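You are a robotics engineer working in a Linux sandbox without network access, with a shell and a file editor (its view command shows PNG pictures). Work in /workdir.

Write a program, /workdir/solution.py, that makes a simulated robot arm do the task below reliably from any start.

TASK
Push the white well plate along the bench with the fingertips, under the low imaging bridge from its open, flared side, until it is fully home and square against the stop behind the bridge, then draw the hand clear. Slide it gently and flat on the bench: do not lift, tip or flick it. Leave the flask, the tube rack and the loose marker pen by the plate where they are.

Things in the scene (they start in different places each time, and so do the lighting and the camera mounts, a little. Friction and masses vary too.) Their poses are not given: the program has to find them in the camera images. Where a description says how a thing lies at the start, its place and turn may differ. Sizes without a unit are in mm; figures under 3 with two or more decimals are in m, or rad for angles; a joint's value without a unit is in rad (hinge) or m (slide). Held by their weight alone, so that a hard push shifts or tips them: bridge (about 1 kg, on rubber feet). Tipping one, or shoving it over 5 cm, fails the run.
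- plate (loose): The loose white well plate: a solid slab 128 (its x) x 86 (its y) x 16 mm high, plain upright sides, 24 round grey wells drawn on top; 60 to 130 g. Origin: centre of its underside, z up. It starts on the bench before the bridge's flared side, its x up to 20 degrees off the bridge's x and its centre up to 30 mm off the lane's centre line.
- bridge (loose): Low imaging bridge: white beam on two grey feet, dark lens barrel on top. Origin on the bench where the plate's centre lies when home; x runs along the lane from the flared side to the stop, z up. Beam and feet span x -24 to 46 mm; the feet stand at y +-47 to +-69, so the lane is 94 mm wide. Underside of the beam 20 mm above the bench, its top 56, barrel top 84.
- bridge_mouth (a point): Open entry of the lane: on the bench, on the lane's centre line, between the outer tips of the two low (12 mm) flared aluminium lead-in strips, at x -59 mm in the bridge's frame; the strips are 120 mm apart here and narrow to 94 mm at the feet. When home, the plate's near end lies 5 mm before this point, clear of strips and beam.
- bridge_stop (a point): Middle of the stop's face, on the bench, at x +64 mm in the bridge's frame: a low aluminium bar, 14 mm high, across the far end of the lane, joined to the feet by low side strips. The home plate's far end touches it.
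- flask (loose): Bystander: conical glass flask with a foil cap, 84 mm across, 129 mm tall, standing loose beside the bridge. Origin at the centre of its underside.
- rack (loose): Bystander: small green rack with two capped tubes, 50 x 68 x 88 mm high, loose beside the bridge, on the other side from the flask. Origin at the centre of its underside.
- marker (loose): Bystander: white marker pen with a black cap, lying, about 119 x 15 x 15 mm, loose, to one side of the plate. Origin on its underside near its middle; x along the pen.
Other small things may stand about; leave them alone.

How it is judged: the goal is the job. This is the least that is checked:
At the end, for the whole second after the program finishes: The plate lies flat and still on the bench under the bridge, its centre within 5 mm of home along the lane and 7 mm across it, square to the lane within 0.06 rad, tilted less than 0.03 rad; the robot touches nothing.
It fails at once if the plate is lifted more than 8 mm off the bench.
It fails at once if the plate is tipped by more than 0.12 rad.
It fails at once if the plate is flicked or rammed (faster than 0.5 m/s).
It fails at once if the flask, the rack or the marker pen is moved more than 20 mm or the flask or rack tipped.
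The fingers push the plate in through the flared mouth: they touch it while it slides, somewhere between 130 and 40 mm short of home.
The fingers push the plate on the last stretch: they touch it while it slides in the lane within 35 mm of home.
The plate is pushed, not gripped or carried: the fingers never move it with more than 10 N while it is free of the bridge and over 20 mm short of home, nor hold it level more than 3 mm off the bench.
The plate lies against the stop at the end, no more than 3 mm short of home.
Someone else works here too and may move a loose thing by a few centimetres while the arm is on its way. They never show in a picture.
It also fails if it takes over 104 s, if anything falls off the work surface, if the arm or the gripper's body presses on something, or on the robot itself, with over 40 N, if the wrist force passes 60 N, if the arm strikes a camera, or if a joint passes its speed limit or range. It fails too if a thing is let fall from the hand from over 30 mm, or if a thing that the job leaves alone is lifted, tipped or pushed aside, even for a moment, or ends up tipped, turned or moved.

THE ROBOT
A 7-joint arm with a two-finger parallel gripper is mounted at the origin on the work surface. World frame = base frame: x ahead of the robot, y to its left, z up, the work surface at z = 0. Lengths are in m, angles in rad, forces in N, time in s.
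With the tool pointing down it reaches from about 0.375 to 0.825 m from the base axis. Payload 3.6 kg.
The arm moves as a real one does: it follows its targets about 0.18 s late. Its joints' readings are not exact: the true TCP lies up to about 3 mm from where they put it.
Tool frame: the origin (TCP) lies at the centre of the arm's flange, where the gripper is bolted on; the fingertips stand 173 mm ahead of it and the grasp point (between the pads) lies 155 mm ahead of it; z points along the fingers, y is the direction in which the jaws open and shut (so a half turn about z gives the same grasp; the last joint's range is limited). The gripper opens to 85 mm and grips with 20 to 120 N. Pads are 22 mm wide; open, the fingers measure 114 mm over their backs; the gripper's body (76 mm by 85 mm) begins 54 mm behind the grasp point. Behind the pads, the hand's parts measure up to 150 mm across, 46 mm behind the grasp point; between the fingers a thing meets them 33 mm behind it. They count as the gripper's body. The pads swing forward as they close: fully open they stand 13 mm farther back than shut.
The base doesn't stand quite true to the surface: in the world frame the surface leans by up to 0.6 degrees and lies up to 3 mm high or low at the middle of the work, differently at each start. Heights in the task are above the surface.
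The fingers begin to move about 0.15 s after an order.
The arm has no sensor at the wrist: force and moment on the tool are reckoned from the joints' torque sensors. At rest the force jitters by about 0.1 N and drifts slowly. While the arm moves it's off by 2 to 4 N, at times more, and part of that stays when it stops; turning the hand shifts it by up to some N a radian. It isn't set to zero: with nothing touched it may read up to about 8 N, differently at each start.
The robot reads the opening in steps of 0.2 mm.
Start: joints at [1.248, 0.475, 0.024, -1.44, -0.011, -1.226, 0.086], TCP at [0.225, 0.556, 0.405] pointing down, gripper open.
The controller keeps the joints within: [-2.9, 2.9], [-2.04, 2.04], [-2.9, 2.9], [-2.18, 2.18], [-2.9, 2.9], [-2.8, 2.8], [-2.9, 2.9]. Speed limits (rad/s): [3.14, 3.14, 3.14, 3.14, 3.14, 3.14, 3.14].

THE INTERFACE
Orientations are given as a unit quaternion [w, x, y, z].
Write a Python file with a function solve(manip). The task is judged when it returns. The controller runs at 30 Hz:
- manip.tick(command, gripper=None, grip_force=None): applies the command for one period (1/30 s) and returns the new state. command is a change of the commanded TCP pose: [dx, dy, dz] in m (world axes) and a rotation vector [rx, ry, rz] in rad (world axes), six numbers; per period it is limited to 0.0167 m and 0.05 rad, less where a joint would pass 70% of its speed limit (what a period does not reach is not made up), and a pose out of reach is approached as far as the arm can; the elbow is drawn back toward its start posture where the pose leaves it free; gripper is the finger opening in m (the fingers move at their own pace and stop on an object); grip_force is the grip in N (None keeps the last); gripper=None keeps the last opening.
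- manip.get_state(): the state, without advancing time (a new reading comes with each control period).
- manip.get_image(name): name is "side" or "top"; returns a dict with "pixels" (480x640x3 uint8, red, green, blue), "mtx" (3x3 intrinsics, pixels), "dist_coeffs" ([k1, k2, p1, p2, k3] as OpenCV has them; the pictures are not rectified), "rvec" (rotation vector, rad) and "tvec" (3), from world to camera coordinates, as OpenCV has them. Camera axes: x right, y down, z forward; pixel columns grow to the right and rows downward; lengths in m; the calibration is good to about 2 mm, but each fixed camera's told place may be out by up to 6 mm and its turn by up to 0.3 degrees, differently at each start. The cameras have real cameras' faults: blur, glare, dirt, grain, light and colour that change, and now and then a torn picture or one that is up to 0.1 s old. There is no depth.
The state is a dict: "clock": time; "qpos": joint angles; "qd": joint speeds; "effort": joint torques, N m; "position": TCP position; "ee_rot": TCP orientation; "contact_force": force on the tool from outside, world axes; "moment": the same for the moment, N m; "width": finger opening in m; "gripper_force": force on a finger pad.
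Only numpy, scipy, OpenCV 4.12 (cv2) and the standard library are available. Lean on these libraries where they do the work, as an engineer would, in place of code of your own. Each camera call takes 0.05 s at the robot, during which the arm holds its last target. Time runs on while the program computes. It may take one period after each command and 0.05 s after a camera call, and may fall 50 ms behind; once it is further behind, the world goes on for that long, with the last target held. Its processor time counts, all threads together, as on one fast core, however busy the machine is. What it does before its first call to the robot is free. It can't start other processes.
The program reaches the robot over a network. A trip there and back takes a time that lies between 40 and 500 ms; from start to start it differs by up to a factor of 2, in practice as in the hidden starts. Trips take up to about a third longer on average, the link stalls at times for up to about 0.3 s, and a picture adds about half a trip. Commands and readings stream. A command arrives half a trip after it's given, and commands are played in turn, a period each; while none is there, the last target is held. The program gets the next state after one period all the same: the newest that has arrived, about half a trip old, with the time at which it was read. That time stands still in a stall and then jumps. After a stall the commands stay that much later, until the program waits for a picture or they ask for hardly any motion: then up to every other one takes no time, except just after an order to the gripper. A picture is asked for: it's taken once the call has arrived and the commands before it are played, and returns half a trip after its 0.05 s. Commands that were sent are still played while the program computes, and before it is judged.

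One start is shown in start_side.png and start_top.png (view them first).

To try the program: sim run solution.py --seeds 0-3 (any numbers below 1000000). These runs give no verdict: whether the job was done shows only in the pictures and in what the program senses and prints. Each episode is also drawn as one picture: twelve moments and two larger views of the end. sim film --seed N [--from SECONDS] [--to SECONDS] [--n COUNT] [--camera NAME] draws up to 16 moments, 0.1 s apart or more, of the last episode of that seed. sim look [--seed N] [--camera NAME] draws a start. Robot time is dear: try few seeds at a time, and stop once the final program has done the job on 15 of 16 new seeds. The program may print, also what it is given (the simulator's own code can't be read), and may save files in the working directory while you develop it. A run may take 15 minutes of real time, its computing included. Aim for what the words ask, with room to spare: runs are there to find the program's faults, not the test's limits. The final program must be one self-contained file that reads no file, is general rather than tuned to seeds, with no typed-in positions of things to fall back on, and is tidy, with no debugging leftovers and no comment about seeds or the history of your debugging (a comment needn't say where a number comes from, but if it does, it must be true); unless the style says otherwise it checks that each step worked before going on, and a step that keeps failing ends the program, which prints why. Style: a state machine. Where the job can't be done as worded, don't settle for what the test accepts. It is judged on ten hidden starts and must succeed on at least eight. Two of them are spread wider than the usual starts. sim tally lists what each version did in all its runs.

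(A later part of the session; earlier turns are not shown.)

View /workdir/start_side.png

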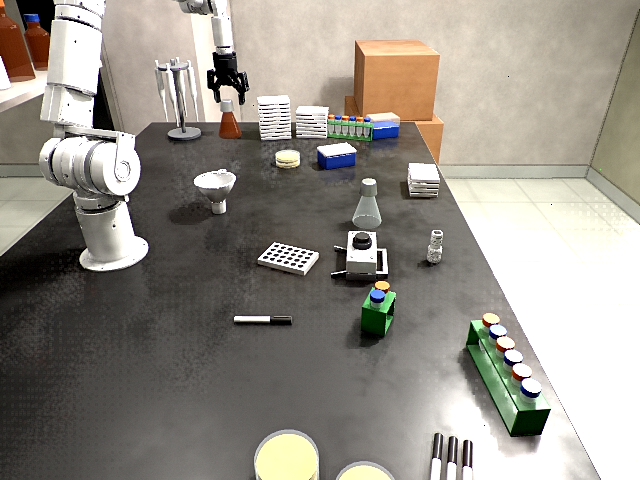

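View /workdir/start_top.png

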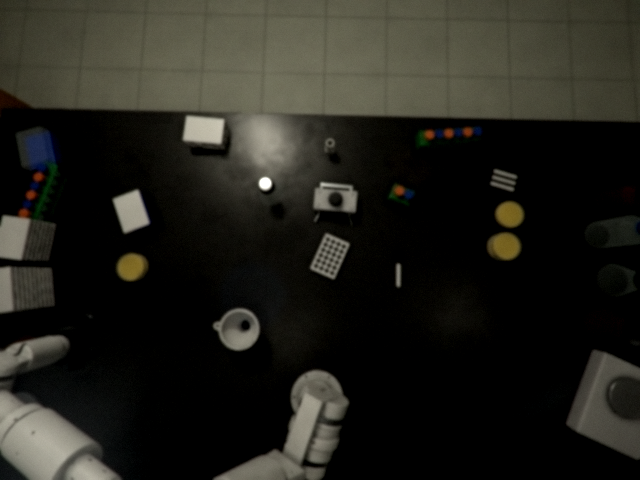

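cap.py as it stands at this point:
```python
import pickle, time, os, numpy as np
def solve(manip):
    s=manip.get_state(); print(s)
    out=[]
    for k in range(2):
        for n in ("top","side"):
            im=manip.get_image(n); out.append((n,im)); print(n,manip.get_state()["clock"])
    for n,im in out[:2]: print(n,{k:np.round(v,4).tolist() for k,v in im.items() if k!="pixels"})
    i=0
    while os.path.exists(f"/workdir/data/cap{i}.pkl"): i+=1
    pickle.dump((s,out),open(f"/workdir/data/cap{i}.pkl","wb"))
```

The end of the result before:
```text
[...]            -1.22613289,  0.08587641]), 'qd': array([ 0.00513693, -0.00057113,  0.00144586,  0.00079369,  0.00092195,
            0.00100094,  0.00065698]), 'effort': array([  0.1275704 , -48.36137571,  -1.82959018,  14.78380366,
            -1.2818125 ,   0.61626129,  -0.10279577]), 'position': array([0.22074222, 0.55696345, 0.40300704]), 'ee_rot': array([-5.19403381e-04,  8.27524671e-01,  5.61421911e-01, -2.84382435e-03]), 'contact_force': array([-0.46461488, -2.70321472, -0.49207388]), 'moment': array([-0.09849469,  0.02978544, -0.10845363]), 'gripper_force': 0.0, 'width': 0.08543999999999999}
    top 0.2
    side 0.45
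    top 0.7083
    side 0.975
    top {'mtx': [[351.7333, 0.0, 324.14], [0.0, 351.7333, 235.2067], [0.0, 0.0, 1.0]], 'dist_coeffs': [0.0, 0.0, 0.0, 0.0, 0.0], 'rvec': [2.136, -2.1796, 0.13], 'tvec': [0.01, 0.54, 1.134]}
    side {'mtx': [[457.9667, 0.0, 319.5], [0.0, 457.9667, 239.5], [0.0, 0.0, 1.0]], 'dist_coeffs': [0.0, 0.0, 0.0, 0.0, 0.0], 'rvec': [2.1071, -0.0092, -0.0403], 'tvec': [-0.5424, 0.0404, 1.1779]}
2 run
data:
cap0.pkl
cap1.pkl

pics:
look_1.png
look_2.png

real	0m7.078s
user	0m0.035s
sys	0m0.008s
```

```bash
cd /workdir; sed -i '/print(n,{/d; s/; print(s)//' cap.py; sim run cap.py --seeds 2-19 | grep -E "seed|side" | tr '\n' ' '; ls data
cat > mont.py <<'E'
import pickle,cv2,numpy as np,glob
N=len(glob.glob('data/cap*.pkl'))
for cam,(y0,y1,x0,x1) in (('top',(120,330,200,460)),('side',(160,370,200,460))):
    t=[]
    for i in range(N):
        s,o=pickle.load(open(f'data/cap{i}.pkl','rb'))
        im=[m for n,m in o if n==cam][0]
        c=cv2.resize(im['pixels'][y0:y1,x0:x1,::-1],None,fx=1.5,fy=1.5,interpolation=cv2.INTER_CUBIC).copy()
        cv2.putText(c,str(i),(5,20),0,.6,(0,255,255),2);t.append(c)
    cv2.imwrite(f'm_{cam}.png',np.vstack([np.hstack(t[r:r+5]) for r in range(0,20,5)]))
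E
python3 mont.py
```

View /workdir/m_top.png

View /workdir/m_side.png

```text
seed 2: ran (2.39 s)     side 0.4667     side 1.0167 seed 3: ran (2.54 s)     side 0.5417     side 1.1583 seed 4: ran (3.07 s)     side 0.7667     side 1.6333 seed 5: ran (2.8 s)     side 0.6417     side 1.3917 seed 6: ran (2.62 s)     side 0.5667     side 1.225 seed 7: ran (2.95 s)     side 0.7083     side 1.525 seed 8: ran (2.64 s)     side 0.5833     side 1.25 seed 9: ran (2.43 s)     side 0.4833     side 1.05 seed 10: ran (2.97 s)     side 0.7167     side 1.55 seed 11: ran (2.65 s)     side 0.5917     side 1.2583 seed 12: ran (2.63 s)     side 0.575     side 1.2333 seed 13: ran (2.96 s)     side 0.7083     side 1.5417 seed 14: ran (2.97 s)     side 0.7083     side 1.5417 seed 15: ran (2.87 s)     side 0.675     side 1.45 seed 16: ran (2.93 s)     side 0.7     side 1.5083 seed 17: ran (2.8 s)     side 0.65     side 1.3917 seed 18: ran (2.89 s)     side 0.6917     side 1.475 seed 19: ran (3.07 s)     side 0.7583     side 1.6417 cap0.pkl
cap1.pkl
cap10.pkl
cap11.pkl
cap12.pkl
cap13.pkl
cap14.pkl
cap15.pkl
cap16.pkl
cap17.pkl
cap18.pkl
cap19.pkl
cap2.pkl
cap3.pkl
cap4.pkl
cap5.pkl
cap6.pkl
cap7.pkl
cap8.pkl
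cap9.pkl
```

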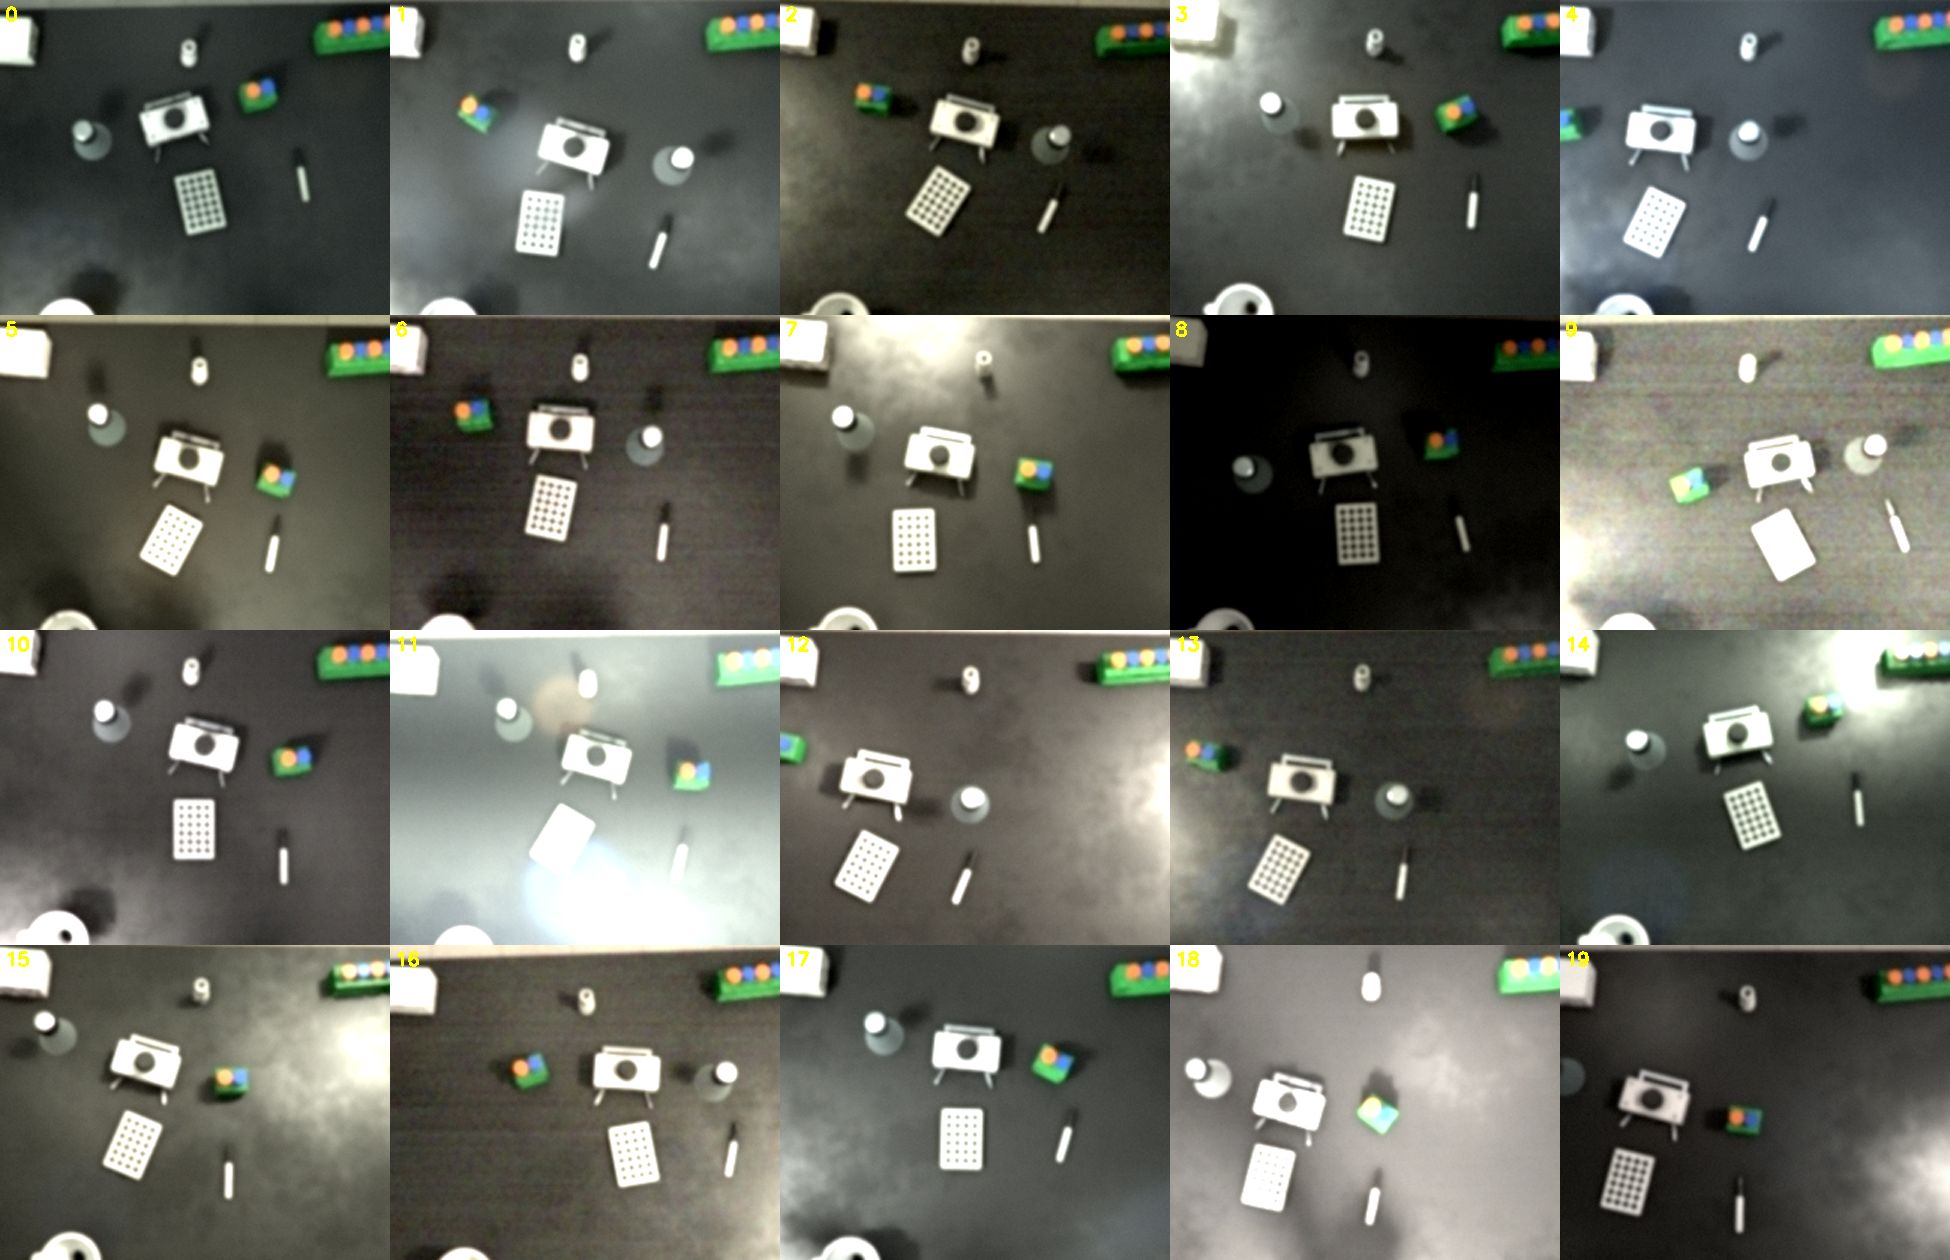

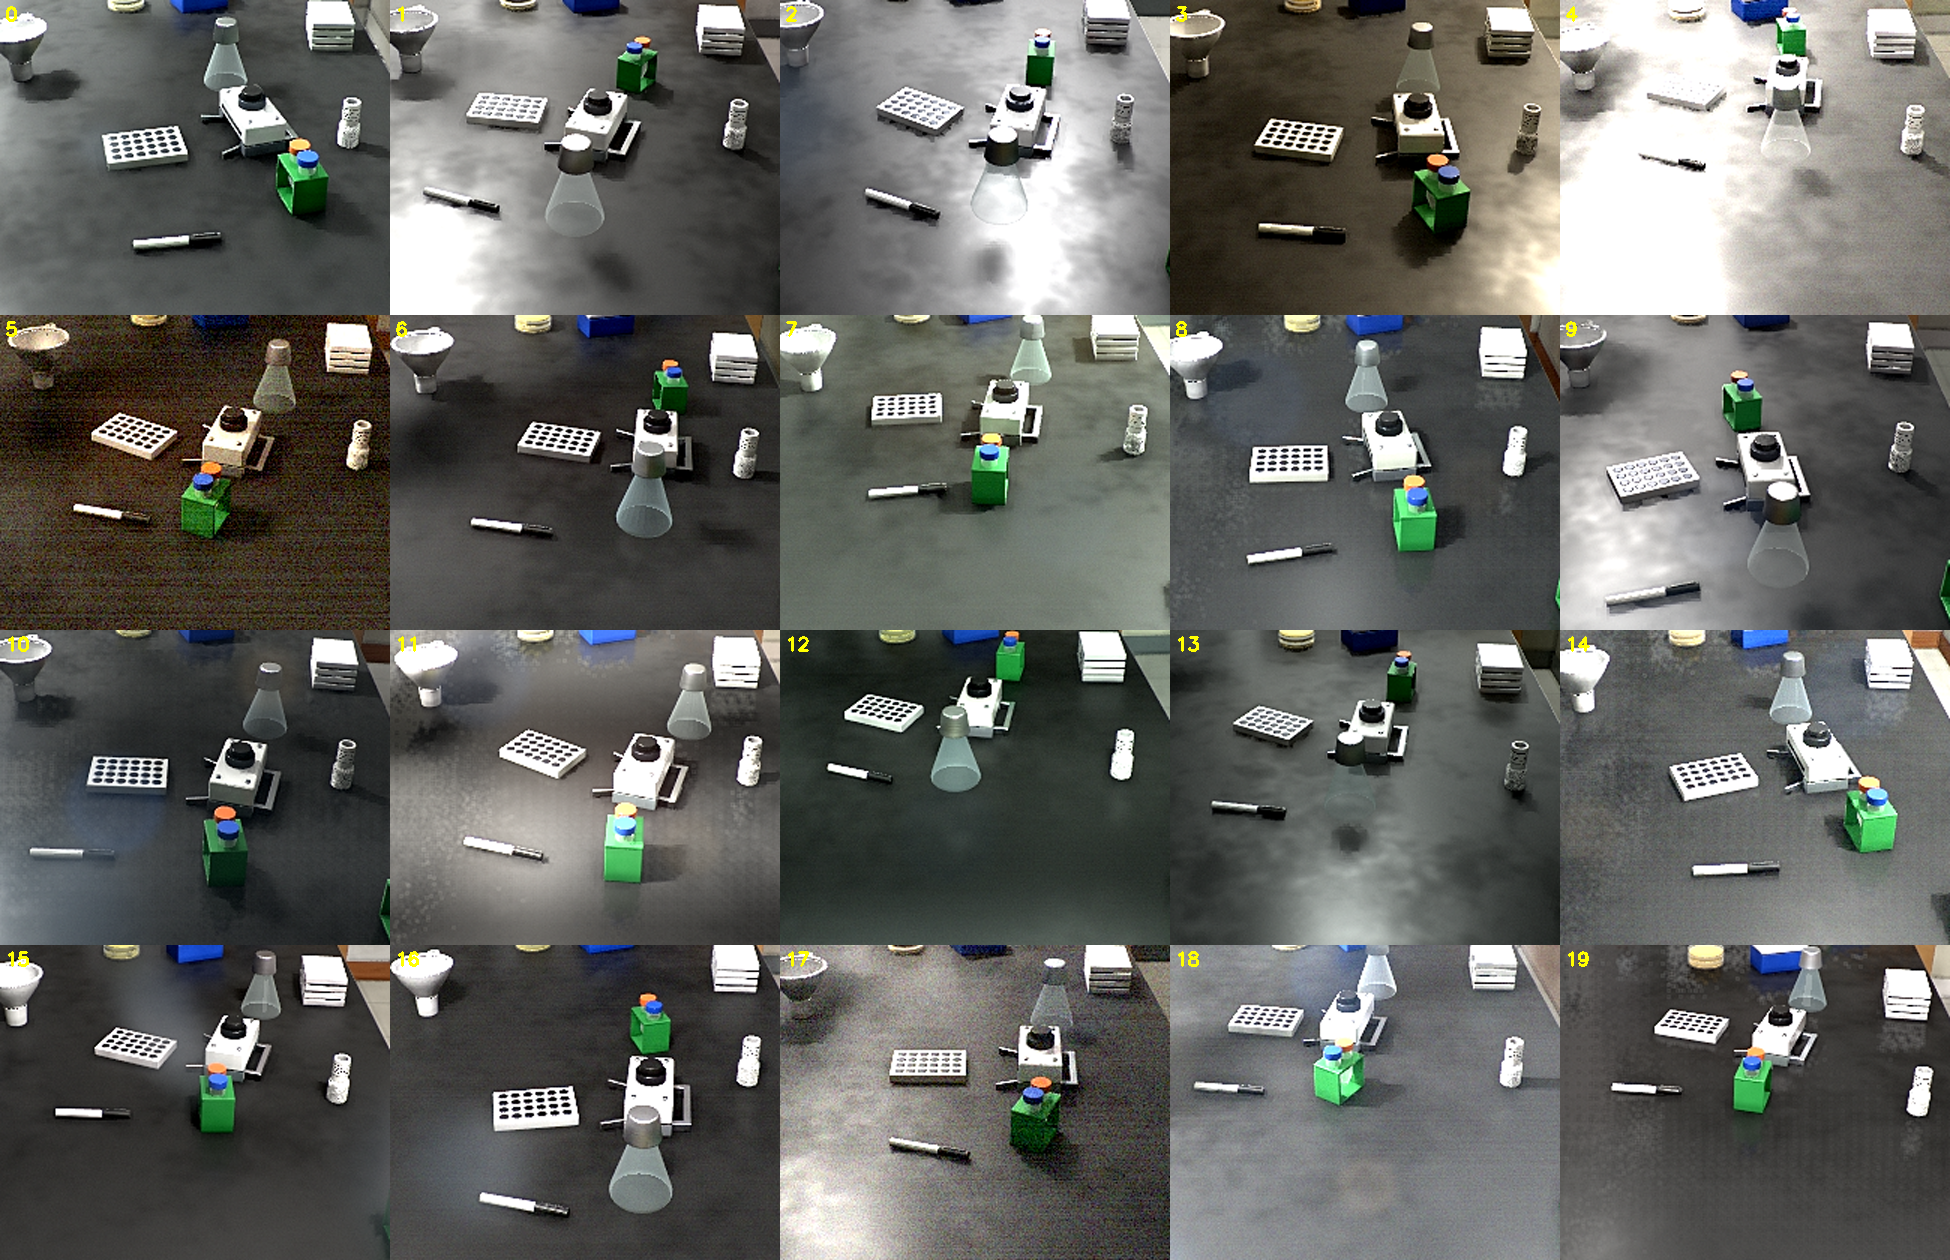

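```bash
cd /workdir; cat > a.py <<'E'
import pickle,cv2,numpy as np
for i in range(0,20,2):
    s,o=pickle.load(open(f'data/cap{i}.pkl','rb'))
    print(i,[np.round(-cv2.Rodrigues(np.array(m['rvec']))[0].T@m['tvec'],3) for n,m in o[:2]],o[0][1]['dist_coeffs'],o[1][1]['dist_coeffs'],o[0][1]['mtx'][0,0],o[1][1]['mtx'][0,0])
t=[]
for i in (3,8,10):
    s,o=pickle.load(open(f'data/cap{i}.pkl','rb'))
    a=(o[1][1]['pixels']/2.+o[3][1]['pixels']/2.)[210:300,245:405,::-1].astype(np.uint8)
    b=(o[0][1]['pixels']/2.+o[2][1]['pixels']/2.)[170:290,280:370,::-1].astype(np.uint8)
    b=cv2.normalize(b,None,0,255,cv2.NORM_MINMAX)
    t.append(cv2.resize(np.hstack([a,np.rot90(b,-1)]),None,fx=6,fy=6,interpolation=cv2.INTER_CUBIC))
cv2.imwrite('z.png',np.vstack(t))
E
python3 a.py
```

View /workdir/z.png

```text
0 [array([ 3.980e-01, -1.000e-03,  1.191e+00]), array([ 0.573, -0.986,  0.619])] [0. 0. 0. 0. 0.] [0. 0. 0. 0. 0.] 351.73333333333335 457.9666666666667
2 [array([0.398, 0.007, 1.195]), array([ 0.563, -0.987,  0.633])] [0. 0. 0. 0. 0.] [0. 0. 0. 0. 0.] 351.73333333333335 457.9666666666667
4 [array([ 0.399, -0.   ,  1.18 ]), array([ 0.551, -0.995,  0.615])] [0. 0. 0. 0. 0.] [0. 0. 0. 0. 0.] 351.73333333333335 457.9666666666667
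6 [array([ 0.434, -0.018,  1.187]), array([ 0.573, -1.001,  0.618])] [0. 0. 0. 0. 0.] [0. 0. 0. 0. 0.] 351.73333333333335 457.9666666666667
8 [array([0.425, 0.008, 1.186]), array([ 0.585, -0.999,  0.643])] [0. 0. 0. 0. 0.] [0. 0. 0. 0. 0.] 351.73333333333335 457.9666666666667
10 [array([ 0.434, -0.016,  1.203]), array([ 0.589, -0.984,  0.641])] [0. 0. 0. 0. 0.] [0. 0. 0. 0. 0.] 351.73333333333335 457.9666666666667
12 [array([0.4  , 0.011, 1.184]), array([ 0.547, -0.979,  0.643])] [0. 0. 0. 0. 0.] [0. 0. 0. 0. 0.] 351.73333333333335 457.9666666666667
14 [array([0.414, 0.002, 1.187]), array([ 0.556, -1.002,  0.626])] [0. 0. 0. 0. 0.] [0. 0. 0. 0. 0.] 351.73333333333335 457.9666666666667
16 [array([ 0.401, -0.02 ,  1.195]), array([ 0.586, -1.01 ,  0.617])] [0. 0. 0. 0. 0.] [0. 0. 0. 0. 0.] 351.73333333333335 457.9666666666667
18 [array([ 0.399, -0.021,  1.194]), array([ 0.551, -0.992,  0.639])] [0. 0. 0. 0. 0.] [0. 0. 0. 0. 0.] 351.73333333333335 457.9666666666667
```

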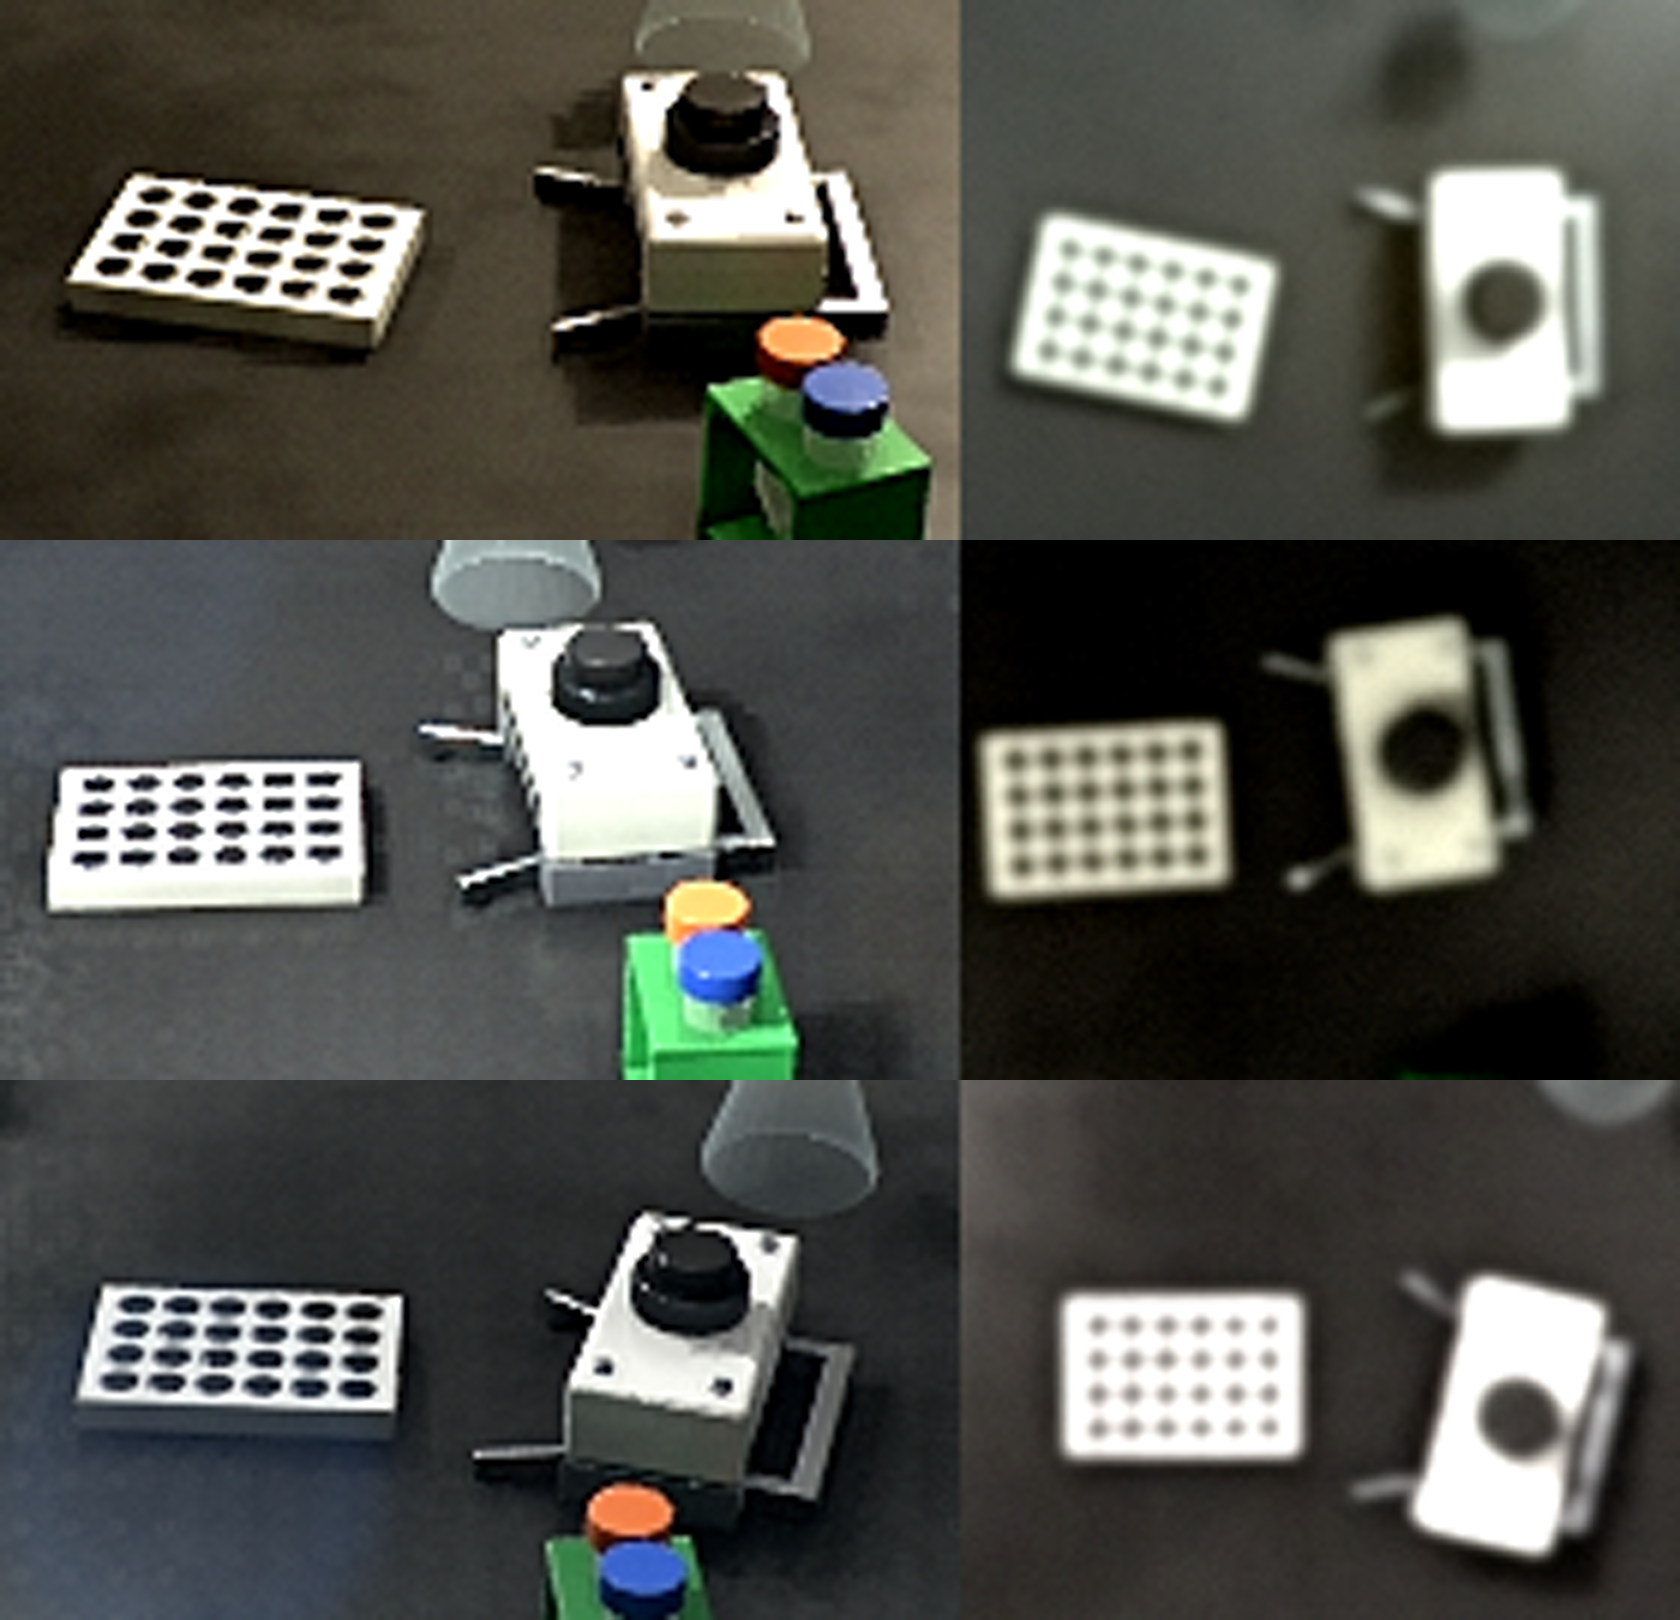

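```bash
cd /workdir; cat > vis.py <<'E'
import cv2
import numpy as np
from scipy.spatial.transform import Rotation

MM = 1e-3

# ---------------------------------------------------------------- planar poses (x, y, yaw)


def rot2(angle):
    c, s = np.cos(angle), np.sin(angle)
    return np.array([[c, -s], [s, c]])


def wrap(angle, period=2 * np.pi):
    return (angle + period / 2) % period - period / 2


def compose(frame, pose):
    """World pose of `pose`, which is given in `frame`."""
    return np.r_[frame[:2] + rot2(frame[2]) @ np.asarray(pose[:2]), frame[2] + pose[2]]


def relative(frame, pose):
    """`pose` in the coordinates of `frame`."""
    return np.r_[rot2(-frame[2]) @ (pose[:2] - frame[:2]), wrap(pose[2] - frame[2])]


# ---------------------------------------------------------------- shapes of the things


def rectangle(x0, x1, y0, y1):
    return np.array([[x0, y0], [x1, y0], [x1, y1], [x0, y1]], float)


def circle(x, y, radius, corners=16):
    a = np.linspace(0, 2 * np.pi, corners, endpoint=False)
    return np.c_[x + radius * np.cos(a), y + radius * np.sin(a)]


class Shape:
    """Upright prisms, each (outline anticlockwise, bottom, top, shade, name) in mm, listed bottom up.

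    Faces that share a name are taken to be equally bright.  `level` is the height of the shape's
    most telling face.
    """

    def __init__(self, level, prisms):
        self.level = level * MM
        names, corners, self.faces, normals, anchors = {}, [], [], [], []
        self.shades = [0.0]
        for outline, bottom, top, shade, name in prisms:
            n, first = len(outline), len(corners)
            corners += [[*p, z] for z in (bottom, top) for p in outline]
            faces = [(range(n, 2 * n), (0, 0, 1), "top", shade)]
            for i in range(n if top > bottom else 0):
                j = (i + 1) % n
                dx, dy = outline[j] - outline[i]
                faces.insert(0, ((i, j, n + j, n + i), (dy, -dx, 0), i if n == 4 else 0, 0.5 * shade))
            for index, normal, side, grey in faces:
                if (name, side) not in names:
                    names[name, side] = len(self.shades)
                    self.shades.append(grey)
                self.faces.append((first + np.array(index), names[name, side]))
                normals.append(normal)
                anchors.append(first + index[0])
        self.corners = np.array(corners) * MM
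        self.normals = np.array(normals, float)
        self.anchors = self.corners[anchors]
        self.shades = np.array(self.shades, np.float32)

    def points(self, pose):
        return np.c_[self.corners[:, :2] @ rot2(pose[2]).T + pose[:2], self.corners[:, 2]]


WELL_PITCH, WELL_RADIUS, BARREL = 19.3, 6.8, (11, 22, 70, 16)
def build():
    global PLATE, BRIDGE, MARKER
    PLATE = Shape(16, [(rectangle(-64, 64, -43, 43), 0, 16, 1.0, "slab")] + [
        (circle(WELL_PITCH * (i - 2.5), WELL_PITCH * (j - 1.5), WELL_RADIUS, 10), 16, 16, 0.2, "well")
        for i in range(6) for j in range(4)])
    BRIDGE = Shape(56, [
        (np.array([[-59, 60], [-24, 47], [-22.5, 51], [-57.5, 64]]), 0, 12, 0.4, "left lead-in"),
        (np.array([[-57.5, -64], [-22.5, -51], [-24, -47], [-59, -60]]), 0, 12, 0.4, "right lead-in"),
        (rectangle(46, 64, 47, 53), 0, 12, 0.6, "left strip"),
        (rectangle(64, 74, -53, 53), 0, 14, 0.6, "stop"),
        (rectangle(46, 64, -53, -47), 0, 12, 0.6, "right strip"),
        (rectangle(-24, 46, 47, 69), 0, 20, 0.4, "left foot"),
        (rectangle(-24, 46, -69, -47), 0, 20, 0.4, "right foot"),
        (rectangle(-24, 46, -69, 69), 20, 56, 1.0, "beam"),
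        (circle(BARREL[0], 0, BARREL[1]), 56, BARREL[2], 0.0, "collar"),
        (circle(BARREL[0], 0, BARREL[3]), BARREL[2], 84, 0.0, "barrel")])
    MARKER = Shape(12, [(rectangle(-59, 17, -6, 6), 2, 12, 1.0, "pen"),
                    (rectangle(17, 60, -7, 7), 2, 13, -0.15, "cap")])
build()

# ---------------------------------------------------------------- vision


class View:
    """One undistorted grey picture, and the means to find a Shape in it."""

    OVERSAMPLE = 4
    CELL = 2.5 * MM
    BLUR = {"top": 1.2, "side": 0.6}

    def __init__(self, name, image):
        self.blur = self.BLUR[name]
        self.mtx = np.array(image["mtx"], float)
        grey = np.asarray(image["pixels"], np.float32).mean(axis=2)
        if np.any(image["dist_coeffs"]):
            grey = cv2.undistort(grey, self.mtx, np.array(image["dist_coeffs"], float))
        self.grey = grey
        rotation = cv2.Rodrigues(np.array(image["rvec"], float))[0]
        shift = np.ravel(image["tvec"])
        self.projection = self.mtx @ np.c_[rotation, shift]
        self.eye = -rotation.T @ shift

    def project(self, points):
        p = points @ self.projection[:, :3].T + self.projection[:, 3]
        return p[:, :2] / p[:, 2:]

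    def window(self, shape, pose, margin):
        pixels = self.project(shape.points(pose))
        low = np.floor(pixels.min(axis=0) - margin).astype(int)
        high = np.ceil(pixels.max(axis=0) + margin).astype(int)
        return low, high - low

    def labels(self, shape, pose, low, size):
        """Oversampled picture of which face shows where."""
        k = self.OVERSAMPLE
        canvas = np.zeros((size[1] * k, size[0] * k), np.uint8)
        pixels = np.round(((self.project(shape.points(pose)) - low + 0.5) * k - 0.5) * 16).astype(np.int32)
        eye = np.r_[rot2(-pose[2]) @ (self.eye[:2] - pose[:2]), self.eye[2]]
        facing = ((eye - shape.anchors) * shape.normals).sum(axis=1) > 0
        for (index, label), visible in zip(shape.faces, facing):
            if visible:
                cv2.fillConvexPoly(canvas, pixels[index], label, cv2.LINE_8, 4)
        return canvas

    def render(self, shape, pose, low, size, shades):
        fine = shades[self.labels(shape, pose, low, size)]
        return cv2.GaussianBlur(cv2.resize(fine, tuple(size), interpolation=cv2.INTER_AREA), (0, 0), self.blur)

    def plan_view(self, picture, low, level, centre, cells):
        """Band-passed map of the plane z = level, `cells` to either side of `centre`."""
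        x0, y0 = centre - cells * self.CELL
        to_world = np.array([[self.CELL, 0, x0], [0, self.CELL, y0], [0, 0, level], [0, 0, 1]])
        to_pixel = np.array([[1, 0, -low[0]], [0, 1, -low[1]], [0, 0, 1]]) @ self.projection @ to_world
        flat = cv2.warpPerspective(picture, to_pixel, (2 * cells + 1,) * 2,
                                   flags=cv2.INTER_LINEAR | cv2.WARP_INVERSE_MAP, borderMode=cv2.BORDER_REPLICATE)
        return cv2.GaussianBlur(flat, (0, 0), 0.8) - cv2.GaussianBlur(flat, (0, 0), 5)

    def search(self, shape, centre, reach, yaws):
        """Best template match within `reach` of `centre`: (score, pose)."""
        half, span = 36, int(reach / self.CELL)
        scene = self.plan_view(self.grey, (0, 0), shape.level, centre, half + span)
        best = (-1.0, None)
        for yaw in yaws:
            pose = np.r_[centre, yaw]
            low, size = self.window(shape, pose, 6)
            model = self.plan_view(self.render(shape, pose, low, size, shape.shades), low, shape.level, centre, half)
            x, y, w, h = cv2.boundingRect((np.abs(model) > 0.08).astype(np.uint8))
            part = scene[y:y + h + 2 * span, x:x + w + 2 * span]
            scores = cv2.matchTemplate(part, model[y:y + h, x:x + w], cv2.TM_CCOEFF_NORMED)
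            _, score, _, at = cv2.minMaxLoc(scores)
            if score > best[0]:
                best = (score, np.r_[centre + (np.array(at) - span) * self.CELL, yaw])
        return best

    def refine(self, shape, pose, rounds=8):
        """Robust Gauss-Newton fit of the pose, with the brightness of each face and of the bench left free."""
        pose = pose.copy()
        low, size = self.window(shape, pose, 6)
        seen = self.grey[low[1]:low[1] + size[1], low[0]:low[0] + size[0]]
        if low.min() < 0 or seen.shape != (size[1], size[0]):
            return pose
        seen = seen.ravel()
        k, count = self.OVERSAMPLE, len(shape.shades)
        owner = np.arange(seen.size).reshape(size[1], size[0]).repeat(k, 0).repeat(k, 1) * count
        u, v = (g.ravel() for g in np.meshgrid(np.linspace(-1, 1, size[0]), np.linspace(-1, 1, size[1])))
        steps = np.diag([1 * MM, 1 * MM, 0.02])
        weight = np.ones(seen.size)
        for _ in range(rounds):
            labels = self.labels(shape, pose, low, size)
            cover = np.bincount((owner + labels).ravel(), minlength=seen.size * count).astype(np.float32) / k ** 2
            cover = cv2.GaussianBlur(cover.reshape(size[1], size[0], count), (0, 0), self.blur).reshape(-1, count)
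            near = cv2.dilate((labels[k // 2::k, k // 2::k] > 0).astype(np.uint8), np.ones((9, 9))).ravel()
            basis = np.c_[cover, cover[:, :1] * np.c_[u, v, u * v, u * u, v * v]]
            shades = weighted_fit(basis, seen, weight * near)
            error = seen - basis @ shades
            tones = shades[:count].astype(np.float32)
            slopes = [(self.render(shape, pose + s, low, size, tones)
                       - self.render(shape, pose - s, low, size, tones)).ravel() / 2 for s in steps]
            spread = max(3.0, 1.5 * np.median(np.abs(error[near > 0])))
            weight = 1 / (1 + (error / (3 * spread)) ** 2)
            move = np.clip(weighted_fit(np.c_[np.array(slopes).T, basis], error, weight * near)[:3], -3, 3)
            pose += move @ steps
            if np.abs(move).max() < 0.05:
                break
        self.dbg=(seen.reshape(size[::-1]),(basis@shades).reshape(size[::-1]),np.sqrt(np.mean(error[near>0]**2))/seen[near>0].std())
        return pose


def weighted_fit(basis, values, weight):
    weighted = basis.T * weight
    return np.linalg.solve(weighted @ basis + 1e-2 * np.eye(basis.shape[1]), weighted @ values)
E
cat > t1.py <<'E'
import pickle,time,vis
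from vis import *
cv2.setNumThreads(1)
np.set_printoptions(precision=1,suppress=True,linewidth=200)
U=np.array([1000,1000,57.3])
rows=[];res={}
for i in range(20):
    s,o=pickle.load(open(f'data/cap{i}.pkl','rb'))
    T,S=View(*o[0]),View(*o[1]); t=time.process_time()
    c=np.array([.6,0]);r=[]
    sb,b=T.search(BRIDGE,c,.3,np.radians(np.arange(-48,49,8))); b=T.refine(BRIDGE,b);r.append(T.dbg)
    sp,p=T.search(PLATE,compose(b,[-.2,0,0])[:2],.12,b[2]+np.radians(np.arange(-42,43,6))); p=T.refine(PLATE,p);r.append(T.dbg)
    sb2,b2=S.search(BRIDGE,c,.3,np.radians(np.arange(-48,49,8))); b2=S.refine(BRIDGE,b2);r.append(S.dbg)
    sp2,p2=S.search(PLATE,compose(b,[-.2,0,0])[:2],.12,b[2]+np.radians(np.arange(-42,43,6))); p2=S.refine(PLATE,p2);r.append(S.dbg)
    sm,m=T.search(MARKER,p[:2],.3,np.radians(np.arange(-48,49,8)))
    sm2,m2=S.search(MARKER,p[:2],.3,np.radians(np.arange(-48,49,8)))
    res[i]=(b,p,b2,p2)
    print(i,'%.2f %.2f %.2f %.2f'%(sb,sp,sb2,sp2),'B',b*U,'rel',relative(b,p)*U,'dB',(b2-b)*U,'dP',(p2-p)*U,'r %.0f'%(1000*np.hypot(*compose(p,[-.075,0,0])[:2])),'M %.2f %.2f'%(sm,sm2),relative(b,m)*U,(m2-m)*U,'%.2fs'%(time.process_time()-t))
    row=np.zeros((80,640))
    for k,(a,bb,e) in enumerate(r):
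        a=a[:80,:80];bb=bb[:80,:80]
        row[:a.shape[0],160*k:160*k+a.shape[1]]=a;row[:a.shape[0],160*k+80:160*k+80+a.shape[1]]=bb
    rows.append(row)
pickle.dump(res,open('res.pkl','wb'))
cv2.imwrite('z.png',cv2.resize(np.clip(np.hstack([np.vstack(rows[:10]),np.vstack(rows[10:])]),0,255).astype(np.uint8),None,fx=1.5,fy=1.5))
E
OMP_NUM_THREADS=1 python3 t1.py
```

View /workdir/z.png

```text
0 0.95 0.94 0.75 0.84 B [645.5  21.4  15.5] rel [-174.4   -4.6   -3.6] dB [  7.5 -20.7  -1.1] dP [  7.2 -16.1  -0.7] r 408 M 0.98 0.71 [-182.8 -241.    -7.5] [  7.5 -17.5   0. ] 0.33s
1 0.87 0.89 0.82 0.68 B [585.9  -6.8 -17.1] rel [-162.1   25.7    9.4] dB [-5.9  3.7  0.4] dP [-5.8  3.2  0. ] r 372 M 0.94 0.72 [-124.8 -240.1   -6.9] [-105.  285.   24.] 0.34s
2 0.92 0.96 0.55 0.64 B [645.7  -5.2 -14.1] rel [-167.5   14.   -17.8] dB [-3.3  3.3  0.3] dP [-2.9  0.4  0.3] r 432 M 0.98 0.67 [-115.3 -235.8   -9.9] [-262.5  270.    24. ] 0.35s
3 0.88 0.94 0.83 0.82 B [630.3  -6.8   3. ] rel [-183.8   -2.7  -14. ] dB [-1.2 -7.2 -0.6] dP [ 3.6 -9.5  0.7] r 373 M 0.97 0.75 [-171.2 -236.2  -11. ] [ 2.5 -7.5  0. ] 0.23s
4 0.85 0.89 0.63 0.29 B [613.5 175.8  -7.5] rel [-183.5   -6.3  -18.5] dB [-2.2  6.   0.6] dP [-55.8 -98.5  -8.8] r 428 M 0.96 0.64 [-162.6 -240.6  -16.5] [-245.  340.  -24.] 0.37s
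5 0.91 0.90 0.85 0.88 B [595.1   2.3 -14.6] rel [-166.8   -6.6  -12.8] dB [0.5 2.7 0.3] dP [-0.9  4.1 -0.3] r 372 M 0.93 0.79 [-116.9 -228.7    6.6] [0. 0. 0.] 0.34s
6 0.87 0.94 0.78 0.83 B [660.5  20.4  -3.7] rel [-155.8    9.3   -7.4] dB [ 3.8  7.7 -0.7] dP [ 4.4 10.  -0.3] r 435 M 0.97 0.73 [-189.5 -245.9   -4.3] [0.  7.5 0. ] 0.32s
7 0.84 0.93 0.81 0.85 B [598.3  72.   -9.2] rel [-180.1   20.9   13. ] dB [-6.9  6.6  0. ] dP [-3.7  7.6  0.2] r 368 M 0.97 0.71 [-116.3 -232.1   17.2] [-5.  0.  0.] 0.34s
8 0.90 0.98 0.81 0.86 B [597.9   7.2  10. ] rel [-158.    -5.2   -5.3] dB [-0.8 -6.5 -0.5] dP [-0.5 -5.2 -0.3] r 370 M 0.99 0.75 [-173.4 -236.     6. ] [ 0.  -7.5  0. ] 0.31s
9 0.72 0.73 0.70 0.48 B [591.9 -84.4   9.1] rel [-164.9   24.2   17. ] dB [-13.   -2.6   0.2] dP [-10.7  -1.4  -0.1] r 377 M 0.85 0.67 [-126.9 -227.5    6.9] [-227.5  420.    -8. ] 0.36s
10 0.83 0.93 0.80 0.86 B [635.5 -52.2 -12.2] rel [-170.1  -20.9   13.6] dB [-1.3 13.5  0.1] dP [-2.5 15.7 -0.3] r 392 M 0.98 0.77 [-181.1 -230.5   12.2] [-5. 10.  0.] 0.35s
11 0.84 0.62 0.82 0.82 B [626.9 -34.8 -15.7] rel [-175.7   29.2  -18.3] dB [ 7.4  2.6 -0. ] dP [1.6 1.  3.2] r 412 M 0.71 0.63 [42.2 67.  -0.3] [-252.5 -247.5    0. ] 0.33s
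12 0.72 0.88 0.78 0.80 B [581.1 191.3 -11.1] rel [-177.   -17.5  -15.4] dB [-11.8   1.2   1. ] dP [-9.3 -1.7  0.8] r 415 M 0.95 0.82 [-157.2 -235.3  -12.9] [-7.5 -5.   0. ] 0.33s
13 0.90 0.95 0.76 0.68 B [573.9 120.   -7.9] rel [-183.3   27.6  -20.3] dB [-7.2  0.4 -0.1] dP [-8.4  5.1 -0.9] r 390 M 0.98 0.64 [-153.  -245.8   -0.1] [-10.    2.5   0. ] 0.32s
14 0.85 0.94 0.73 0.81 B [660.3  11.2  12.9] rel [-168.     2.8    8.3] dB [ -3.1 -12.5   0.6] dP [ -0.1 -11.8   0.3] r 429 M 0.96 0.72 [-179.5 -238.2   -4.9] [  2.5 -10.    0. ] 0.37s
15 0.85 0.96 0.85 0.84 B [639.9 107.3 -15.6] rel [-170.   -22.3   -6.1] dB [-2.8 -9.3  0.9] dP [ 0.6 -7.3 -0.7] r 431 M 0.96 0.78 [-162.9 -243.5   15.6] [  0.  -12.5   0. ] 0.32s
16 0.85 0.86 0.80 0.85 B [ 640.9 -108.9   -4.9] rel [-168.7  -29.4   13.9] dB [0.5 5.1 0.1] dP [1.9 6.7 0.1] r 419 M 0.91 0.76 [-142.1 -250.4  -11.1] [2.5 2.5 0. ] 0.35s
17 0.83 0.90 0.75 0.72 B [663.3  17.3  -4.7] rel [-179.    -6.1    4.6] dB [ 2.3 -3.6 -0. ] dP [ 3.3 -5.7  0.3] r 410 M 0.97 0.59 [-147.4 -236.8  -11.3] [-162.5  -35.    56. ] 0.36s
18 0.67 0.80 0.68 0.81 B [537.9 162.5 -14.8] rel [-156.5    1.     3.4] dB [-3.6 12.3  1.1] dP [-3.9 13.4  0.4] r 382 M 0.92 0.76 [-131.9 -238.2    6.8] [-2.5  5.   0. ] 0.37s
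19 0.83 0.96 0.80 0.81 B [578.2 192.3 -14.8] rel [-175.2   13.9    1.5] dB [-2.7 -0.8  0.8] dP [-3.4 -2.9  0.1] r 432 M 0.97 0.71 [-158.  -237.5   14.8] [ -2.5 -10.    0. ] 0.33s
```

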